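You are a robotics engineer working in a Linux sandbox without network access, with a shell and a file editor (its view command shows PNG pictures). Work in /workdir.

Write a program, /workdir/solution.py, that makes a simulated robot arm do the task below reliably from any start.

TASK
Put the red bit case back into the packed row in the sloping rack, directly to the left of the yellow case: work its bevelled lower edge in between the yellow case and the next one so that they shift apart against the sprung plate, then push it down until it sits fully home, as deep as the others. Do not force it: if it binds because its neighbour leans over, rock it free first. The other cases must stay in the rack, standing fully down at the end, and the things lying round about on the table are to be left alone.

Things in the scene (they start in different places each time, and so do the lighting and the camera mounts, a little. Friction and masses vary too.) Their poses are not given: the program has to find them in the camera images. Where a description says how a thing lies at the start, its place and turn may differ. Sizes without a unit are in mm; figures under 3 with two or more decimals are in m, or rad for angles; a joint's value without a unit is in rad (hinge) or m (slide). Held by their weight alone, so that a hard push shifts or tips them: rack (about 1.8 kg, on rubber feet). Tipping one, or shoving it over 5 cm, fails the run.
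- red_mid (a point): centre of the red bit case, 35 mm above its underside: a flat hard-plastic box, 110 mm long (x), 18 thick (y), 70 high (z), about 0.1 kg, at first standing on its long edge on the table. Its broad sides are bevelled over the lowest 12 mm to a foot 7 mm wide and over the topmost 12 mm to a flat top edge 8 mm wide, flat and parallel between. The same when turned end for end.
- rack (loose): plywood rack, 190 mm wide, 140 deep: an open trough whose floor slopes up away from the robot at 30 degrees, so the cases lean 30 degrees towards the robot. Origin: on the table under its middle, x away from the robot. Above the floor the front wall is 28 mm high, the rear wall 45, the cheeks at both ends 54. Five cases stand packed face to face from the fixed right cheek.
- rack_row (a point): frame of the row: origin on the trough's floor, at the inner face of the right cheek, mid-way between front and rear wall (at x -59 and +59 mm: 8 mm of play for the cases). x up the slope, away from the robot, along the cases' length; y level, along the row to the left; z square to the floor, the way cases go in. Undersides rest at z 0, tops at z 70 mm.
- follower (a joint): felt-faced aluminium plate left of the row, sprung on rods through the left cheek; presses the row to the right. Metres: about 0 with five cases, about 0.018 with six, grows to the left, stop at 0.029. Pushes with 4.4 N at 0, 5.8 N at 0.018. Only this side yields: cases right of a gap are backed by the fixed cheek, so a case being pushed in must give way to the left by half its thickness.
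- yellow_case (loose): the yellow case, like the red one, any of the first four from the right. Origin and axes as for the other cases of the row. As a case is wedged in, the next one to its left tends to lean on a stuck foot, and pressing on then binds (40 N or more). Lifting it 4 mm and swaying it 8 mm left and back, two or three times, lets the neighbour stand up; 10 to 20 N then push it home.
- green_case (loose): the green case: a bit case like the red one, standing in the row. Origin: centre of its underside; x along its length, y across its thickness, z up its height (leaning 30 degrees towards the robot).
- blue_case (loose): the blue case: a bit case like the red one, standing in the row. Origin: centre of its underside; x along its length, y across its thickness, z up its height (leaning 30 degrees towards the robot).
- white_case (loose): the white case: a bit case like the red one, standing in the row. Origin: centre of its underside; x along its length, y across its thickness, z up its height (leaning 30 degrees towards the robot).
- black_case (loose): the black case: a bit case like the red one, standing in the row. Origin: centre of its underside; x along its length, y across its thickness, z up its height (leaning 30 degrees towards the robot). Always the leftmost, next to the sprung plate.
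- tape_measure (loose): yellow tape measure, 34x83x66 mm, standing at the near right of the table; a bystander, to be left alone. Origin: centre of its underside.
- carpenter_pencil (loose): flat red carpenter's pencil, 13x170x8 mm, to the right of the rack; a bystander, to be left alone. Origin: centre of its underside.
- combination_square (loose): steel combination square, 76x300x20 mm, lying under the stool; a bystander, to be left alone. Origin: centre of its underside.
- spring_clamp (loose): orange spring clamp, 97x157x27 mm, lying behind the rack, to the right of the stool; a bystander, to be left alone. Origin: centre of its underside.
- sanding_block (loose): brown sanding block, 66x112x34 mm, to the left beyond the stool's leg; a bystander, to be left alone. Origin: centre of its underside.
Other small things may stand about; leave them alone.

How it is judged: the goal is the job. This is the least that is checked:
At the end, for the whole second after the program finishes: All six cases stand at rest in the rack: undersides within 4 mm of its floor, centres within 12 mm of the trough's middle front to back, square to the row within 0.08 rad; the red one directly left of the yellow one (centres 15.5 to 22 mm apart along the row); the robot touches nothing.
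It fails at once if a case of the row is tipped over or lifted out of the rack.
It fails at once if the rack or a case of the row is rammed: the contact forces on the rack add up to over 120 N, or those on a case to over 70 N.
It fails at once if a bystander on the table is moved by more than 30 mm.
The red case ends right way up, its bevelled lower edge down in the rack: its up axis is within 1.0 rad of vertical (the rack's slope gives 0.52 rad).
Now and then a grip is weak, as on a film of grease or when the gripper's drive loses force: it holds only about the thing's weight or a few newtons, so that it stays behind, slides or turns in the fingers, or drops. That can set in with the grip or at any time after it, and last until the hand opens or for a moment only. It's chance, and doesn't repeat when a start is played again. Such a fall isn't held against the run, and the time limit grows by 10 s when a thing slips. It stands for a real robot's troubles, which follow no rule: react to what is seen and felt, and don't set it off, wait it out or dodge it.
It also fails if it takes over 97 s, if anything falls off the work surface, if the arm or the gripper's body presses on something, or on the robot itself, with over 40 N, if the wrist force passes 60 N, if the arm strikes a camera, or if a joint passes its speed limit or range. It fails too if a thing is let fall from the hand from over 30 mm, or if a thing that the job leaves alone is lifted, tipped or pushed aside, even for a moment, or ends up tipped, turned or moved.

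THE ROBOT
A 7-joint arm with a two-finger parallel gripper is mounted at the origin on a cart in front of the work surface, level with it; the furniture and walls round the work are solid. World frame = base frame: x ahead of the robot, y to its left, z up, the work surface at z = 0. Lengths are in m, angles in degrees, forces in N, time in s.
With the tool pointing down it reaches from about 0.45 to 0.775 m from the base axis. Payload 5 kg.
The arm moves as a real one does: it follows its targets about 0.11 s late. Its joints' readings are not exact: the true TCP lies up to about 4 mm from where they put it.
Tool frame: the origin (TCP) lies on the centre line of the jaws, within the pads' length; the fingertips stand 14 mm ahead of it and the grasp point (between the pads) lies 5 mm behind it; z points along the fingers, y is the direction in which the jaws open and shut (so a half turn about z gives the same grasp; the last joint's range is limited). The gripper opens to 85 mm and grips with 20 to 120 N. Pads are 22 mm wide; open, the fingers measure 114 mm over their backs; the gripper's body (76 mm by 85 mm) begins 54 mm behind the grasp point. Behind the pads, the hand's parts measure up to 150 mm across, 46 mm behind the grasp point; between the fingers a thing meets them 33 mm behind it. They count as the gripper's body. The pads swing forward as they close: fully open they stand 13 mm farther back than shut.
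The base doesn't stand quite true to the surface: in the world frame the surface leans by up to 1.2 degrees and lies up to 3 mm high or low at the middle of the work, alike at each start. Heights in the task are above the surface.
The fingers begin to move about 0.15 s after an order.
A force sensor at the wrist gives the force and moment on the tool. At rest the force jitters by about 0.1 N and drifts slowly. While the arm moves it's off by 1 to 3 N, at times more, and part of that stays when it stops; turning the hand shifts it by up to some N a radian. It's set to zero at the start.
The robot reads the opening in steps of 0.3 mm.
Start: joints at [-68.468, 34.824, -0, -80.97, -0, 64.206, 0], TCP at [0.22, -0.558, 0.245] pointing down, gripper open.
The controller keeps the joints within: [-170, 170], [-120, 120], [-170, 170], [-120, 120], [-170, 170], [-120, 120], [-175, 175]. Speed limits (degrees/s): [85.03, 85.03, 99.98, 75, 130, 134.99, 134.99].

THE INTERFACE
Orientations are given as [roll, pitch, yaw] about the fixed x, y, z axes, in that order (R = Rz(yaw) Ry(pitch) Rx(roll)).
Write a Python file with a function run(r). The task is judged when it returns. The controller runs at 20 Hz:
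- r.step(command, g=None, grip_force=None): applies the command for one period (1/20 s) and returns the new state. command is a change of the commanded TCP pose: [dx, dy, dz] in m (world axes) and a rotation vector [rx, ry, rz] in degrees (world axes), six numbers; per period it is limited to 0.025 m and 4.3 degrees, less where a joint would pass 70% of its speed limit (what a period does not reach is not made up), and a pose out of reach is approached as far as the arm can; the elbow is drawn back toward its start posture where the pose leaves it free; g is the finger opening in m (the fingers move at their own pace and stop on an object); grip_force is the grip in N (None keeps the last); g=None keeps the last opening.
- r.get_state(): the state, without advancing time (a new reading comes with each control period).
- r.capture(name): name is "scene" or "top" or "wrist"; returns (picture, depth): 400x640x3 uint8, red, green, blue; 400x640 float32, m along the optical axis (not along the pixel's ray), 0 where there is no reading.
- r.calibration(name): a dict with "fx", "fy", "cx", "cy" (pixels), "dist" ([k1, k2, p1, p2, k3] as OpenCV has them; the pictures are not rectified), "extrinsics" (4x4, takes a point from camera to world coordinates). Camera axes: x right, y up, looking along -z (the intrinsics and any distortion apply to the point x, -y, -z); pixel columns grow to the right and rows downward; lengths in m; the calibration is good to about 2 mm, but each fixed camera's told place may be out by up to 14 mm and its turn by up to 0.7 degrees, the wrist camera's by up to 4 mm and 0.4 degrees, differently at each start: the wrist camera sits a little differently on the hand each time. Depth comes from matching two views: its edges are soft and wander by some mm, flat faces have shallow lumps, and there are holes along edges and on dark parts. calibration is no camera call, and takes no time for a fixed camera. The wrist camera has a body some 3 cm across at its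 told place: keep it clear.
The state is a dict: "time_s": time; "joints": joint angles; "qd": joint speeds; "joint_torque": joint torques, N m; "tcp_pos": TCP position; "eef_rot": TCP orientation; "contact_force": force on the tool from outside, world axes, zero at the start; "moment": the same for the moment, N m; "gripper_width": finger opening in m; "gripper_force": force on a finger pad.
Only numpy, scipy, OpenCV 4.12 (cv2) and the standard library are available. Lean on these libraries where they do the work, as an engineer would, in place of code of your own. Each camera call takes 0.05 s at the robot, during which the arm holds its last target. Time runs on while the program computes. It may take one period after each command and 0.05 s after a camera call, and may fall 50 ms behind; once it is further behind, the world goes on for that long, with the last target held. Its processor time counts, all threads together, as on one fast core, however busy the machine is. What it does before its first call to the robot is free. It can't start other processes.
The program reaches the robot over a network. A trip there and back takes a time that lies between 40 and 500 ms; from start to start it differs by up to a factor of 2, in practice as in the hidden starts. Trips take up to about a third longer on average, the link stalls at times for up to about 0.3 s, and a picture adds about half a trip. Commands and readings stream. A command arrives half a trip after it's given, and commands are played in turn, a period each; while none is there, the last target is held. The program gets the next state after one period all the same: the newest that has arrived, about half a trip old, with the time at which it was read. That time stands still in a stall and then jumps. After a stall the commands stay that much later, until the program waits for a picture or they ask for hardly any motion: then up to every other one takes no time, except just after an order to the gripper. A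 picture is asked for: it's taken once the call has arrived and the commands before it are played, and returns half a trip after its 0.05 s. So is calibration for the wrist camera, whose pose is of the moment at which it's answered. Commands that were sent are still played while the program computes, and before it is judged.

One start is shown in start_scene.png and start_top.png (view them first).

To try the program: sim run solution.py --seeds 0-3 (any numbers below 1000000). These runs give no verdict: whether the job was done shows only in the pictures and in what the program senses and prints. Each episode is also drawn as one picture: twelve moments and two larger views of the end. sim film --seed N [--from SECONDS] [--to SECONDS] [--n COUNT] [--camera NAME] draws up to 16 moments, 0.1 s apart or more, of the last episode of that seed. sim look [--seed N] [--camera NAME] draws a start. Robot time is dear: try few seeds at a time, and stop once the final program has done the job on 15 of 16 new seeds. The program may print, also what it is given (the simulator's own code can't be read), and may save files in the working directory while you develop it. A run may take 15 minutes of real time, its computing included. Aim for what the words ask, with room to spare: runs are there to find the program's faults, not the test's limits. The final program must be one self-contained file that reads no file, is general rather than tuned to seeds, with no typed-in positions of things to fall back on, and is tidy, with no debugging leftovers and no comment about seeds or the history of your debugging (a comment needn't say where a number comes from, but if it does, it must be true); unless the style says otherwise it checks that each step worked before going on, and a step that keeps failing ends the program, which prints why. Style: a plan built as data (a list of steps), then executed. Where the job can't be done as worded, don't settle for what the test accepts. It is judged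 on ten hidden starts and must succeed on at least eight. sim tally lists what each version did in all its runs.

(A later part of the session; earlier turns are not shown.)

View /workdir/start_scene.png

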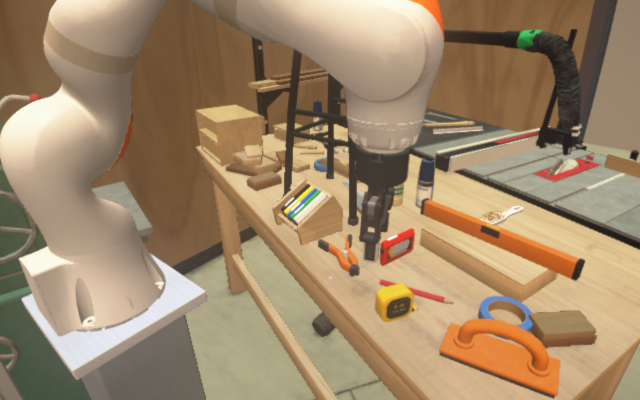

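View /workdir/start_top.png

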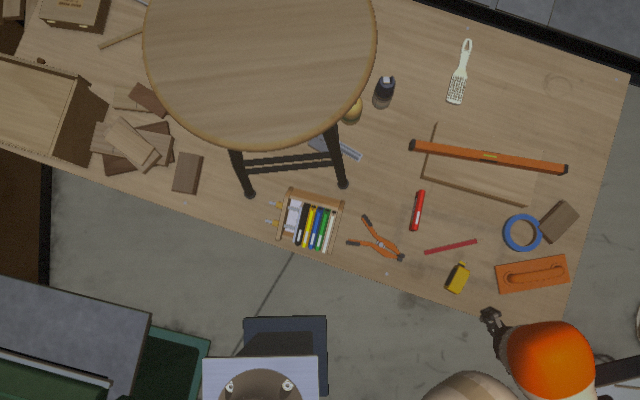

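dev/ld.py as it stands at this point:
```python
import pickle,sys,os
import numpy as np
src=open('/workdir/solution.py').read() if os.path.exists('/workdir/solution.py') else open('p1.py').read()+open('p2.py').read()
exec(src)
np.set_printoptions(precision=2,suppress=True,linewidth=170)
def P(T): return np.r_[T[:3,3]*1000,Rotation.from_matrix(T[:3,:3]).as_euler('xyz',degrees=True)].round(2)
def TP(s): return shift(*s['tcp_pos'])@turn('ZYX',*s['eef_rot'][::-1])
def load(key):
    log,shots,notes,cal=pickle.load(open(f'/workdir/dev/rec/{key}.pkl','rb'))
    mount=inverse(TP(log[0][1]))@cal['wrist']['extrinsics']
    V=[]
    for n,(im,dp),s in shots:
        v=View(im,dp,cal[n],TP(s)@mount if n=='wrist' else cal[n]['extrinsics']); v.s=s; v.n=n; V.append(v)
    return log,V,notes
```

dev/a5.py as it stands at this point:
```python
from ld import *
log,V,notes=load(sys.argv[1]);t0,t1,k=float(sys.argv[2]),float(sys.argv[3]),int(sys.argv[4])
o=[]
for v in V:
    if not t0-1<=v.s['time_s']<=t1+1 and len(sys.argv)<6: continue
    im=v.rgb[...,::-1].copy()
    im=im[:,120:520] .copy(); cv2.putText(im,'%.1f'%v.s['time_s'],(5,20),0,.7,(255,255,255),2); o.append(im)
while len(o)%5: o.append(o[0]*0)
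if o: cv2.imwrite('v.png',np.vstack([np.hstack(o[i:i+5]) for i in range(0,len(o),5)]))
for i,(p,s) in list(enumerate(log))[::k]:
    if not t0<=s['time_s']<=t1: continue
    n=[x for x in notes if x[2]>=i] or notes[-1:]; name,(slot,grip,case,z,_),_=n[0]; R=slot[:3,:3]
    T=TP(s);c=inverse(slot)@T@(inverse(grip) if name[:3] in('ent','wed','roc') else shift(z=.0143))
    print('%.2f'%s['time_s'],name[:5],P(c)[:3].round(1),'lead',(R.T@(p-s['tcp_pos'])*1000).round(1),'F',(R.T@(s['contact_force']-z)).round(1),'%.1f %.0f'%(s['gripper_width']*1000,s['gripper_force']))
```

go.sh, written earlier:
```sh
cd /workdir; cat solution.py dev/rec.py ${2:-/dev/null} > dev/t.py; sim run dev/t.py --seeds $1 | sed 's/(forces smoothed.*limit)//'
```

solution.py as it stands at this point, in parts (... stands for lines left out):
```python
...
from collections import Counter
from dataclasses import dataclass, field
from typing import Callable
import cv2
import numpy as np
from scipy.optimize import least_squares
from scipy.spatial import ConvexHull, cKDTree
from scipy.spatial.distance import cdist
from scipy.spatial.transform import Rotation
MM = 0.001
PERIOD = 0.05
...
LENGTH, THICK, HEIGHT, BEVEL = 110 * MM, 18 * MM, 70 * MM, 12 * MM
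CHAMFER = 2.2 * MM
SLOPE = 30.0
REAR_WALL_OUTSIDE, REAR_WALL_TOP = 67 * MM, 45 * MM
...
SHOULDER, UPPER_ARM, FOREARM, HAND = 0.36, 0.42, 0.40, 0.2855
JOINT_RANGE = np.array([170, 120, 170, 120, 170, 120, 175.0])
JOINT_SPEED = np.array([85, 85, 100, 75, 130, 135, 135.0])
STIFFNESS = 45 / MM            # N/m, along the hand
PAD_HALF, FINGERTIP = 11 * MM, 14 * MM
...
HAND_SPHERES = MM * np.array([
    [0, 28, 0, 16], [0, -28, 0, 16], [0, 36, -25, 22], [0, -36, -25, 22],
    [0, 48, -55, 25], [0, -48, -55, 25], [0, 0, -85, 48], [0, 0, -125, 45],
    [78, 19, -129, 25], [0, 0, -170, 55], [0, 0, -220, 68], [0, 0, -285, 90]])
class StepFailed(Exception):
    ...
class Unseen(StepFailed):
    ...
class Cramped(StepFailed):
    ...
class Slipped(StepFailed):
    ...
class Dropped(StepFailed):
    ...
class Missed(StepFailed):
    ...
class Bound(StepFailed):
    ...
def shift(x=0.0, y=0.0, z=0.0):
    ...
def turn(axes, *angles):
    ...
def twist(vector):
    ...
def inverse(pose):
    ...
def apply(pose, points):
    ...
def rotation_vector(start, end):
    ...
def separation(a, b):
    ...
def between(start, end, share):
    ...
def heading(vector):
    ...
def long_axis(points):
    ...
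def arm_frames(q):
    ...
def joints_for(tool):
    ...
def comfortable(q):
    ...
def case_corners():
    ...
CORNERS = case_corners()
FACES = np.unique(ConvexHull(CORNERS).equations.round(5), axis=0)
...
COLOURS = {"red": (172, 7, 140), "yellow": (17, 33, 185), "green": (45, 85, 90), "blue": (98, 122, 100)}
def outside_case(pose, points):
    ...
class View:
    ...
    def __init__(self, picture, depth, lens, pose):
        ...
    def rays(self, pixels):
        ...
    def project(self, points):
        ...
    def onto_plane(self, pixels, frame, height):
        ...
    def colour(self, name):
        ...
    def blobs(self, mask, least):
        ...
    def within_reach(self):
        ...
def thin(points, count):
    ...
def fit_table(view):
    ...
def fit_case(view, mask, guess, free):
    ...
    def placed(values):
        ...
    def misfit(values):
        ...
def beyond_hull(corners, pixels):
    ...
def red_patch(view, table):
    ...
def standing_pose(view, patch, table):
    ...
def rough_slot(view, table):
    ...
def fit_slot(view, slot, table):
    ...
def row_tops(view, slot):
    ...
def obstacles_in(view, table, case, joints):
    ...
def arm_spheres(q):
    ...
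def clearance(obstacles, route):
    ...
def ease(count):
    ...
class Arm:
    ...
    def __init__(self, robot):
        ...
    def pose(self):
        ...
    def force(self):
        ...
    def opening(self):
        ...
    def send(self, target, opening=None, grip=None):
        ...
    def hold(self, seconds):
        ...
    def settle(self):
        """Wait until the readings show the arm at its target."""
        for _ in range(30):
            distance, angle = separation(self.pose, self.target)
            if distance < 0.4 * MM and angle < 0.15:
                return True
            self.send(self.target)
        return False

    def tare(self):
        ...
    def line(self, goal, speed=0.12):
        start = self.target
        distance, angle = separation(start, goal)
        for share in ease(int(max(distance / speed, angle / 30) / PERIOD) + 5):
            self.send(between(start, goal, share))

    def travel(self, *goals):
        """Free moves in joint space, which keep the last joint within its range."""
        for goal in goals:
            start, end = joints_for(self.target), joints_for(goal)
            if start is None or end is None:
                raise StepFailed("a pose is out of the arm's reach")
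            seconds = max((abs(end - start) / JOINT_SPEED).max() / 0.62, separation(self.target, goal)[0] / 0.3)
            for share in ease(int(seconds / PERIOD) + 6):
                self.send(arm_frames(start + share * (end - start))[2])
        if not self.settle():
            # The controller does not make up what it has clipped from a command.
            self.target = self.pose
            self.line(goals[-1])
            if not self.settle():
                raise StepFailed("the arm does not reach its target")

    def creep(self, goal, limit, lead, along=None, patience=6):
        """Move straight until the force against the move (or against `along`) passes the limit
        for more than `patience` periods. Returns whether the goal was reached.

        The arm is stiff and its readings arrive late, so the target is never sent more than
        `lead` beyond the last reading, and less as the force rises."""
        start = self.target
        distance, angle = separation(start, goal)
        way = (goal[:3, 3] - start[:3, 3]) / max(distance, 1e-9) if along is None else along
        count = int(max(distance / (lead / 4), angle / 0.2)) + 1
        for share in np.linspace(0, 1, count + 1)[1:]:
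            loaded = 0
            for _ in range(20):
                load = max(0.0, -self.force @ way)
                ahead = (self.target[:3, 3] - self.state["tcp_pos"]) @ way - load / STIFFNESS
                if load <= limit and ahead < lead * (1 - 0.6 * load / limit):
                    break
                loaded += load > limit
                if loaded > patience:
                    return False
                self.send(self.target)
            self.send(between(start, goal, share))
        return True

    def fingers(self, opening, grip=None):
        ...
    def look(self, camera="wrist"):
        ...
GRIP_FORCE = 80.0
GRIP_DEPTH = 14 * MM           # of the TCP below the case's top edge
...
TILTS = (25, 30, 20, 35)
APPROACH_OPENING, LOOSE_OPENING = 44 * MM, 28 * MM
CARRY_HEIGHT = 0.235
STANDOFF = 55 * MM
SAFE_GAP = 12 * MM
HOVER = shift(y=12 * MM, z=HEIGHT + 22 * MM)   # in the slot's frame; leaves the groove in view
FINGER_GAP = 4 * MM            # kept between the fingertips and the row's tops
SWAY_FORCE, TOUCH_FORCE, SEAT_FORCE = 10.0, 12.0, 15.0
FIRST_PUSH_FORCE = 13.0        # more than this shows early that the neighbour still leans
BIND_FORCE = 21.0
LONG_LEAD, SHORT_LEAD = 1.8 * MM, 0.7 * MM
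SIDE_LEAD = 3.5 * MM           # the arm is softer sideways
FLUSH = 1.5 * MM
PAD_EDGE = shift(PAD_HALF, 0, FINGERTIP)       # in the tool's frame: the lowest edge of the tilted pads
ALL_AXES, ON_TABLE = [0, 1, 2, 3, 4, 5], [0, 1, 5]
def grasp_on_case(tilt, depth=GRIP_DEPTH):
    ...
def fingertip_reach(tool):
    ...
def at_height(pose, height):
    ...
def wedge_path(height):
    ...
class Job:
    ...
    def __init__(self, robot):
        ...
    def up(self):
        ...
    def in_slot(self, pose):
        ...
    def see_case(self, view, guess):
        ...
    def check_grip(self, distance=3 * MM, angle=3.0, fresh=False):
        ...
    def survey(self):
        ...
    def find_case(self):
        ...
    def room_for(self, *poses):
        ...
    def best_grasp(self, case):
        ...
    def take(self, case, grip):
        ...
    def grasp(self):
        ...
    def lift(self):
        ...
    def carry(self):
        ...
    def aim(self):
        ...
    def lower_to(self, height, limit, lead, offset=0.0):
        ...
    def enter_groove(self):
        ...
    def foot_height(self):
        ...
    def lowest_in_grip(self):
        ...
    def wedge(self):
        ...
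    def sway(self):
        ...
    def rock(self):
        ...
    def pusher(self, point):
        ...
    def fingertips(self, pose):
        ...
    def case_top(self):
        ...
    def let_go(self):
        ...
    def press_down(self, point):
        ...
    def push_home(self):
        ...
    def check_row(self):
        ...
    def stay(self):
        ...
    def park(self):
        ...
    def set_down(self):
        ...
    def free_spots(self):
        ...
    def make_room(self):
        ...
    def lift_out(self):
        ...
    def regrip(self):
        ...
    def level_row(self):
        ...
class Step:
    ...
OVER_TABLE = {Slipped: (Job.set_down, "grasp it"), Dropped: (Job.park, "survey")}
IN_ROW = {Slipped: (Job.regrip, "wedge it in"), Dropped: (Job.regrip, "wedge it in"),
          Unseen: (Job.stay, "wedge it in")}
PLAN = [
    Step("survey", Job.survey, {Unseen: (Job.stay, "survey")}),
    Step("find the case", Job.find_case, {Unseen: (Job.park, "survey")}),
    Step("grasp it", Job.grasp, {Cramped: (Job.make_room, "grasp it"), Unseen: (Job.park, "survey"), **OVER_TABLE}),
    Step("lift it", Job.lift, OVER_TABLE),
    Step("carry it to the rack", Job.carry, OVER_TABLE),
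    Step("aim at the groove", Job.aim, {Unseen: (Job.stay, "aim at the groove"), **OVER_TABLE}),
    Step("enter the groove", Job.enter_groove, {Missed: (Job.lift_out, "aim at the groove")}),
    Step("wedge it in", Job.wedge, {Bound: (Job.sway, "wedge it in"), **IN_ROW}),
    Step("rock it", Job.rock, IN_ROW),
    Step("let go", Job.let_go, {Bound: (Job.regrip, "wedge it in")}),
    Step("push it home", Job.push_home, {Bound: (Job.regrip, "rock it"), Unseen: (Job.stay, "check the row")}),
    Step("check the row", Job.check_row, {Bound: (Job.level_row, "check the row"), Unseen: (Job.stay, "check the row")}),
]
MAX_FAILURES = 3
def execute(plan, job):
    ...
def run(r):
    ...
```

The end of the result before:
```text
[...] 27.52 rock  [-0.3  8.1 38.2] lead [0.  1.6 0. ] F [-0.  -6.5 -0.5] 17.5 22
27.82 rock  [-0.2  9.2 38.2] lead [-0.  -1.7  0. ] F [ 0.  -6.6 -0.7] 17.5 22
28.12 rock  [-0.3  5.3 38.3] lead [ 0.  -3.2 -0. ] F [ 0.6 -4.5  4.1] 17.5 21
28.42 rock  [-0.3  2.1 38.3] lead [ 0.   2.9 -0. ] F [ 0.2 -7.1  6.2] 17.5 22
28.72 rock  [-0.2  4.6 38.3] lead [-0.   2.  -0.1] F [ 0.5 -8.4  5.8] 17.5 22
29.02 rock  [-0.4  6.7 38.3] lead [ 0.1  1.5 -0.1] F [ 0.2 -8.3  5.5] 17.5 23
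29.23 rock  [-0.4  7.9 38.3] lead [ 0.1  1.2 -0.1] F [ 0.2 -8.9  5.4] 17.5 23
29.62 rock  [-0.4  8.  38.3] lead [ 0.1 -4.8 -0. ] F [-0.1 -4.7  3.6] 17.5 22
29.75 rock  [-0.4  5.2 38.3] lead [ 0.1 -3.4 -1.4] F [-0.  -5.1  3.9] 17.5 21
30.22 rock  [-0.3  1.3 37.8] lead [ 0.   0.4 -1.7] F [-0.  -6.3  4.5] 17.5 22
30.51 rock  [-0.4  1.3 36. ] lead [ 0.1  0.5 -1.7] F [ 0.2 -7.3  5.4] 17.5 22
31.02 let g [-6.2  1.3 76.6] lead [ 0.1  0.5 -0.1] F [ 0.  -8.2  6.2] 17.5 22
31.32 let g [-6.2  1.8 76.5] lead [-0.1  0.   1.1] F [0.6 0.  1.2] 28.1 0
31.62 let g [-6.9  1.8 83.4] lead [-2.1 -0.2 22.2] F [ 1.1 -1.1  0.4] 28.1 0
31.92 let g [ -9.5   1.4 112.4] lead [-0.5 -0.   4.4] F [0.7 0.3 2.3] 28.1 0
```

```bash
cd /workdir/dev; python3 - <<'E'
from ld import *
log,V,notes=load('373453')
for p,s in log[:330:6]: print('%.2f'%s['time_s'],(p*1000).round(),((p-s['tcp_pos'])*1000).round(1),s['joints'].round())
E
cd ..; (echo "WHERE='enter';DELAY=36;WIDTH=0.0181"; cat dev/weak.py) > dev/x2.py; bash dev/go.sh 26 dev/x2.py; cd dev; python3 a5.py 373453 19 30 6
```

```text
0.34 [ 220. -558.  245.] [-0. -0.  0.] [-68.  35.   0. -81.  -0.  64.  -0.]
0.64 [ 265. -533.  244.] [37.3 21.5 -1.5] [-68.  35.   0. -81.  -0.  64.   0.]
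0.93 [ 336. -480.  240.] [47.7 36.9 -2.1] [-62.  34.   2. -83.  -1.  63.   1.]
1.24 [ 398. -419.  237.] [39.2 41.4 -2. ] [-55.  33.   5. -85.  -3.  62.   2.]
1.53 [ 436. -370.  235.] [21.  28.7 -1.2] [-49.  33.   7. -86.  -4.  61.   3.]
1.84 [ 437. -368.  235.] [ 0.1  0.2 -0. ] [-45.  32.   7. -87.  -5.  61.   3.]
2.40 [ 437. -368.  235.] [ 0.5 -0.4 -0.2] [-45.  32.   7. -87.  -4.  61.   3.]
2.70 [ 451. -378.  231.] [11.3 -7.7 -2.7] [-44.  33.   5. -86.  -2.  62.   7.]
3.00 [ 473. -393.  231.] [ 14.7 -10.9   0.5] [-45.  38.   2. -79.   7.  67.  23.]
3.30 [ 488. -407.  235.] [ 8.7 -8.2  2.6] [-47.  43.   0. -71.  16.  74.  42.]
3.60 [ 491. -409.  199.] [  1.7  -1.1 -33.1] [-49.  46.   1. -67.  20.  77.  52.]
3.89 [ 489. -408.  126.] [ -1.7   1.4 -47.7] [-50.  50.   2. -68.  20.  71.  50.]
4.20 [ 489. -407.  119.] [ 0.  -0.1 -1.3] [-50.  54.   3. -70.  19.  66.  49.]
4.50 [ 489. -407.  119.] [0.  0.  0.1] [-51.  54.   4. -70.  18.  66.  49.]
4.80 [ 489. -407.  119.] [-0.  -0.   0.1] [-51.  54.   4. -70.  18.  66.  50.]
5.09 [ 489. -407.  119.] [-0. -0. -0.] [-51.  54.   5. -70.  17.  66.  50.]
5.40 [ 489. -407.  119.] [-0.  0.  0.] [-52.  54.   6. -70.  17.  66.  50.]
5.70 [ 489. -407.  119.] [-0. -0.  0.] [-52.  54.   6. -70.  16.  66.  50.]
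6.00 [ 489. -407.  119.] [-0.1 -0.1  0. ] [-53.  54.   6. -71.  18.  65.  54.]
6.30 [ 489. -407.  119.] [0. 0. 0.] [-54.  54.   6. -71.  20.  65.  58.]
6.80 [ 490. -408.  108.] [ 0.8 -0.3 -9.3] [-54.  54.   7. -71.  19.  64.  59.]
7.09 [ 492. -409.   83.] [  1.5  -0.6 -16.7] [-54.  56.   8. -71.  19.  63.  59.]
7.40 [ 494. -410.   64.] [ 0.9 -0.4 -9.3] [-54.  58.   8. -70.  18.  61.  58.]
7.70 [ 494. -410.   64.] [ 0. -0. -0.] [-54.  59.   9. -70.  18.  61.  58.]
8.00 [ 494. -410.   64.] [-0.   0.1 -0. ] [-55.  59.   9. -70.  18.  61.  58.]
8.29 [ 494. -410.   64.] [-0.   0.1 -0.2] [-55.  59.   9. -70.  17.  61.  59.]
8.60 [ 494. -410.   71.] [0.  0.  6.3] [-55.  59.   9. -70.  17.  61.  59.]
8.90 [ 494. -410.   78.] [-0.   0.   3.3] [-55.  59.  10. -70.  17.  61.  59.]
9.40 [ 494. -410.   88.] [ 0.  -0.  10.4] [-55.  58.  10. -70.  17.  61.  59.]
9.69 [ 494. -410.  146.] [ 0.1 -0.1 43.9] [-55.  56.  10. -70.  16.  63.  60.]
10.00 [ 494. -410.  209.] [-0.1  0.1 43.3] [-55.  51.  10. -69.  16.  69.  63.]
10.30 [ 494. -407.  235.] [ 0.2  2.4 12.1] [-55.  47.  11. -67.  16.  74.  65.]
10.59 [ 496. -348.  235.] [ 0.9 48.6  0.2] [-55.  45.  11. -69.  15.  74.  62.]
10.88 [ 483. -271.  235.] [-11.2  57.    0.5] [-50.  38.  14. -80.   8.  66.  48.]
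11.18 [ 457. -202.  235.] [-20.1  50.2  -0.1] [-46.  30.  18. -93.   1.  59.  35.]
11.50 [ 448. -183.  235.] [-3.7  6.9 -0.2] [ -42.   23.   21. -103.   -5.   53.   21.]
11.79 [ 448. -183.  235.] [ 0. -0.  0.] [ -41.   22.   20. -105.   -5.   53.   18.]
12.09 [ 448. -183.  235.] [-0. -0.  0.] [ -39.   22.   19. -105.   -4.   53.   17.]
12.40 [ 448. -183.  235.] [ 0.  -0.   0.1] [ -39.   22.   18. -105.   -4.   53.   17.]
12.70 [ 448. -183.  235.] [-0.  -0.   0.1] [ -37.   21.   16. -105.   -3.   53.   16.]
12.99 [ 448. -183.  235.] [ 0.  -0.   0.1] [ -36.   21.   15. -105.   -2.   53.   16.]
13.28 [ 448. -183.  235.] [0.1 0.  0.1] [ -35.   21.   14. -105.   -2.   52.   15.]
13.60 [ 448. -183.  235.] [ 0.1 -0.   0.1] [ -35.   21.   13. -106.   -3.   51.   10.]
13.90 [ 448. -183.  235.] [0.  0.  0.1] [ -34.   20.   14. -107.   -5.   49.    3.]
14.20 [ 448. -183.  235.] [ 0. -0.  0.] [ -33.   19.   13. -108.   -6.   48.   -0.]
14.83 [ 448. -183.  232.] [ 0.   0.  -3.1] [ -32.   19.   12. -108.   -5.   48.   -1.]
15.13 [ 448. -183.  201.] [  0.1  -0.  -23. ] [ -31.   20.   11. -109.   -5.   46.   -1.]
15.44 [ 448. -183.  174.] [  0.1   0.  -14.7] [ -31.   23.   10. -110.   -5.   41.   -2.]
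15.74 [ 448. -183.  173.] [ 0.1 -0.1 -0.1] [ -30.   25.    9. -111.   -5.   39.   -2.]
16.32 [ 447. -183.  173.] [-1.4 -0.5  0.6] [ -29.   25.    8. -111.   -4.   39.   -3.]
16.62 [ 443. -185.  175.] [-1.4 -0.4  0.6] [ -29.   24.    8. -111.   -4.   39.   -3.]
16.93 [ 443. -185.  175.] [0.  0.  0.1] [ -29.   24.    7. -111.   -4.   39.   -3.]
17.53 [ 445. -202.  162.] [  2.2 -14.1 -10.2] [ -29.   25.    7. -111.   -4.   39.   -4.]
17.83 [ 446. -208.  158.] [ 0.3 -1.5 -1.1] [ -31.   27.    7. -110.   -4.   38.   -6.]
18.13 [ 446. -208.  158.] [ 0.  -0.1  0.1] [ -31.   27.    6. -110.   -3.   38.   -7.]
seed 26: ran (56.49 s, 0.42 s of it while the program computed)
  peaks : {'wrist_N': 20.9, 'joint_speed': 0.58}
  printed:
      2.0 find t [ 489.14 -408.3     7.53   -0.89    0.56   61.81]
      8.3 grasp  tilt 25 q [-55.  60.   9. -70.  17.  61.  59.]
      9.2 lift i [   0.2     0.01   55.55 -178.89   25.37    0.82]
      14.7 carry  [   0.26    0.01   55.52 -178.89   25.38    0.82]
      17.1 aim at [ 510.64 -219.09   48.04   -0.84  -30.76  -16.26]
       [weak from 18.9]
      20.0 enter  [ 0.4 11.6 91.9 -0.5 -0.2 -0. ] Fz 5 Fy -3..1
      26.2 wedge  [-0.3  0.1 34.5 -1.5  0.  -0.1] Fz 17 Fy -6..-3
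      30.8 rock i [-0.4 -0.2 34.5 -2.   0.1 -0.1] Fz 10 Fy -9..-4
      32.4 let go [-0.5 -0.  34.6 -1.6  0.2 -0. ] Fz 9 Fy -5..1
      39.4 push i [-1.1  0.2 17.3  0.4 -0.1 -0. ] Fz 14 Fy -0..0
    39.4 s, push it home: the case binds 17 mm short of home
      46.7 rock i [-0.2  1.5 16.8  0.   0.3 -0.1] Fz 2 Fy -7..-1
      48.5 let go [-0.8  0.3 16.8  0.6  0.5 -0.1] Fz 2 Fy -6..0
      54.6 push i [-1.4  0.7  0.2  0.9  0.1 -0.1] Fz 21 Fy -0..1
      55.0 check  [[-70.9, -53.3, -35.8, -18.3, -0.7, 17.0], [70.1, 70.2, 70.1, 70.3, 70.1, 70.4]] tip 4.8
    The red case is home, left of the yellow one.
    rec 373453
seed 26 drawn, picture: /workdir/pics/film_27_26.png
1 run
19.04 enter [ 0.  -8.7 69.9] lead [ 0.  -0.  -0.6] F [0.1 0.1 0.2] 15.8 80
19.32 enter [-0.  -8.7 69. ] lead [ 0.1  0.2 -0.5] F [-0.  -0.3  0.5] 18.1 1
19.63 enter [ 0.  -8.4 68.2] lead [ 0.1  0.4 -0.7] F [ 0.1 -1.6  2.1] 18.1 3
19.94 enter [ 0.  -8.2 67.4] lead [ 0.   0.4 -0.7] F [ 0.2 -2.9  3.3] 18.1 5
20.24 wedge [-0.1 -7.9 67.1] lead [ 0.1  0.9 -1.6] F [ 0.2 -3.   7.7] 18.1 7
20.54 wedge [-0.2 -7.  65.2] lead [ 0.1  0.7 -1.3] F [ 0.1 -2.9  8.9] 18.1 8
20.84 wedge [-0.2 -6.1 63.3] lead [ 0.1  0.8 -1.3] F [ 0.4 -3.3  9.6] 18.1 8
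21.14 wedge [-0.2 -5.2 61.4] lead [ 0.1  0.8 -1.5] F [ 0.2 -2.9 11. ] 18.1 9
21.44 wedge [-0.2 -4.4 59.7] lead [ 0.2  0.8 -1.3] F [ 0.  -3.4 12.3] 18.1 9
21.74 wedge [-0.1 -3.6 57.8] lead [ 0.1  0.3 -0.3] F [ 0.2 -2.9  8.5] 18.1 10
22.24 wedge [-0.1 -3.2 56.8] lead [ 0.1  0.8 -1.3] F [-0.1 -4.7  9. ] 18.1 11
22.55 wedge [-0.2 -2.5 54.9] lead [ 0.1  1.  -1.4] F [ 0.  -5.3  8.8] 18.1 11
22.85 wedge [-0.2 -1.6 53. ] lead [ 0.1  1.  -1.6] F [-0.  -5.8  8.5] 18.1 11
23.15 wedge [-0.2 -0.7 51. ] lead [ 0.1  0.9 -1.2] F [ 0.2 -5.8  8. ] 18.1 11
23.44 wedge [-0.2  0.1 49. ] lead [ 0.1  0.9 -1.3] F [ 0.2 -5.8  7.8] 18.1 11
23.75 wedge [-0.2  1.1 47. ] lead [ 0.1  0.7 -0.8] F [ 0.3 -5.9  5.5] 18.1 10
24.23 wedge [-0.2  1.4 46.2] lead [ 0.   0.4 -1.3] F [ 0.2 -6.   6.2] 18.1 10
24.53 wedge [-0.2  1.3 44.2] lead [ 0.1  0.4 -1.5] F [ 0.3 -6.   6.5] 18.1 10
24.83 wedge [-0.2  1.4 42.2] lead [ 0.1  0.4 -1.3] F [ 0.  -6.1  7. ] 18.1 10
25.13 wedge [-0.2  1.4 40.1] lead [ 0.1  0.4 -1.4] F [ 0.1 -6.   7.2] 18.1 11
25.43 wedge [-0.3  1.4 38.3] lead [ 0.1  0.4 -1.3] F [ 0.1 -6.2  8.2] 18.1 11
25.73 wedge [-0.3  1.3 36.2] lead [ 0.1  0.4 -1.4] F [ 0.2 -6.3  8.7] 18.1 11
26.27 wedge [-0.3  1.4 34.5] lead [0.1 0.4 0.1] F [ 0.3 -6.3  9.7] 18.1 11
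26.57 rock  [-0.2  1.4 35.6] lead [0.  0.4 2.6] F [ 0.2 -4.6 -0.4] 18.1 10
26.88 rock  [-0.2  2.3 38.3] lead [-0.   2.7  0.1] F [ 0.4 -6.9  1.7] 18.1 12
27.16 rock  [-0.2  5.1 38.4] lead [-0.   2.3  0. ] F [ 0.2 -7.1  0.8] 18.1 13
27.48 rock  [-0.2  7.7 38.3] lead [-0.   2.1  0. ] F [ 0.3 -7.3  1.5] 18.1 13
27.77 rock  [-0.2  9.  38.3] lead [-0.  -2.5  0. ] F [ 0.3 -5.9  0.5] 18.1 13
28.07 rock  [-0.3  3.9 38.4] lead [ 0.1 -2.1 -0. ] F [ 1.  -5.1  4.6] 18.1 11
28.38 rock  [-0.2  2.8 38.4] lead [ 0.   2.1 -0. ] F [ 0.5 -8.1  6.9] 18.1 13
28.67 rock  [-0.2  5.1 38.4] lead [ 0.   1.5 -0.1] F [ 0.5 -8.1  6.2] 18.1 13
28.98 rock  [-0.2  7.3 38.4] lead [ 0.   1.6 -0. ] F [ 0.5 -7.7  5.3] 18.1 14
29.23 rock  [-0.2  9.  38.4] lead [ 0.  -0.5 -0. ] F [ 0.3 -8.2  5.4] 18.1 14
29.57 rock  [-0.3  6.9 38.4] lead [ 0.1 -4.5 -0. ] F [ 0.1 -4.7  4.1] 18.1 11
29.75 rock  [-0.2  3.1 38.4] lead [ 0.  -1.3 -1.8] F [ 0.  -5.3  2.4] 18.1 12
```

```bash
cd /workdir; python3 - <<'E'
s=open('solution.py').read()
def rep(a,b):
    global s
    assert s.count(a)==1,(a,s.count(a)); s=s.replace(a,b)
def span(a,b,new):
    global s
    i=s.index(a); j=s.index(b,i); s=s[:i]+new+s[j:]
span('            seconds = max((abs(end','        if not self.settle():\n            # The','''            samples = [arm_frames(q)[2] for q in np.linspace(start, end, 9)]
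            distance, angle = 8 * np.max([separation(a, b) for a, b in zip(samples, samples[1:])], axis=0)
            seconds = max((abs(end - start) / JOINT_SPEED).max() / 0.58, distance / 0.3, angle / 80)
            for share in ease(int(seconds / PERIOD) + 6):
                self.send(arm_frames(start + share * (end - start))[2])
''')
rep('''        distance, angle = separation(start, goal)
        for share in ease(int(max(distance / speed, angle / 30) / PERIOD) + 5):''','''        distance, angle = separation(start, goal)
        if distance < 0.05 * MM and angle < 0.02:
            return
        for share in ease(int(max(distance / speed, angle / 30) / PERIOD) + 6):''')
rep("for _ in range(30):","for _ in range(20):")
open('solution.py','w').write(s)
E
(echo "WHERE='wedge';DELAY=2;WIDTH=0.0205"; cat dev/weak.py) > dev/x2.py; bash dev/go.sh 26 dev/x2.py; (echo "WHERE='carry';DELAY=30;WIDTH=0.01813"; cat dev/weak.py) > dev/x2.py; bash dev/go.sh 27 dev/x2.py
```

```text
seed 26: ran (32.48 s, 0.43 s of it while the program computed)
  peaks : {'wrist_N': 24.94, 'joint_speed': 0.4}
  printed:
      2.1 find t [ 489.13 -408.3     7.5    -0.87    0.56   61.8 ]
      6.5 grasp  tilt 25 q [-54.  59.   8. -70.  19.  61.  58.]
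      7.4 lift i [   0.2     0.01   55.61 -178.89   25.36    0.83]
      10.9 carry  [   0.22    0.01   55.48 -178.89   25.34    0.83]
      13.6 aim at [ 510.71 -219.21   48.     -0.84  -30.74  -16.24]
      16.5 enter  [ 0.1 11.6 91.9 -0.4 -0.1 -0. ] Fz 5 Fy -5..2
       [weak from 16.6]
      18.4 wedge  [-0.2 -8.2 66.  -5.8  0.  -0.1] Fz 8 Fy -5..0
    18.4 s, wedge it in: the case has slid 9 mm and turned 0 degrees
      21.8 wedge  [-0.2 -8.  64.8 -2.2 -0.1 -0.3] Fz 23 Fy 3..10
    21.8 s, wedge it in: the case binds between the bevels
      26.3 wedge  [-0.  -8.  64.8 -2.2 -0.2 -0.2] Fz 23 Fy 8..10
    26.3 s, wedge it in: the case binds between the bevels
      31.1 wedge  [-0.1 -7.9 64.4 -2.2 -0.2 -0.3] Fz 23 Fy 8..10
    31.1 s, wedge it in: the case binds between the bevels
    Giving up at 'wedge it in'.
    rec 373453
seed 26 drawn, picture: /workdir/pics/film_28_26.png
1 run
seed 27: ran (13.8 s, 0.13 s of it while the program computed)
  peaks : {'wrist_N': 6.46, 'joint_speed': 0.41}
  printed:
      2.2 find t [ 477.24 -385.44    3.8     1.49    0.11 -164.61]
      7.4 grasp  tilt 25 q [-57.  48.  12. -97.  30.  27.  88.]
      8.5 lift i [  0.33   0.01  56.46 179.06  25.4   -0.26]
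       [weak from 10.0]
      12.5 carry  [  0.33   0.01  56.46 179.06  25.4   -0.26]
    12.5 s, carry it to the rack: the red case is not where it should be
    Giving up at 'carry it to the rack'.
    rec 855345
seed 27 drawn, picture: /workdir/pics/film_29_27.png
1 run
```

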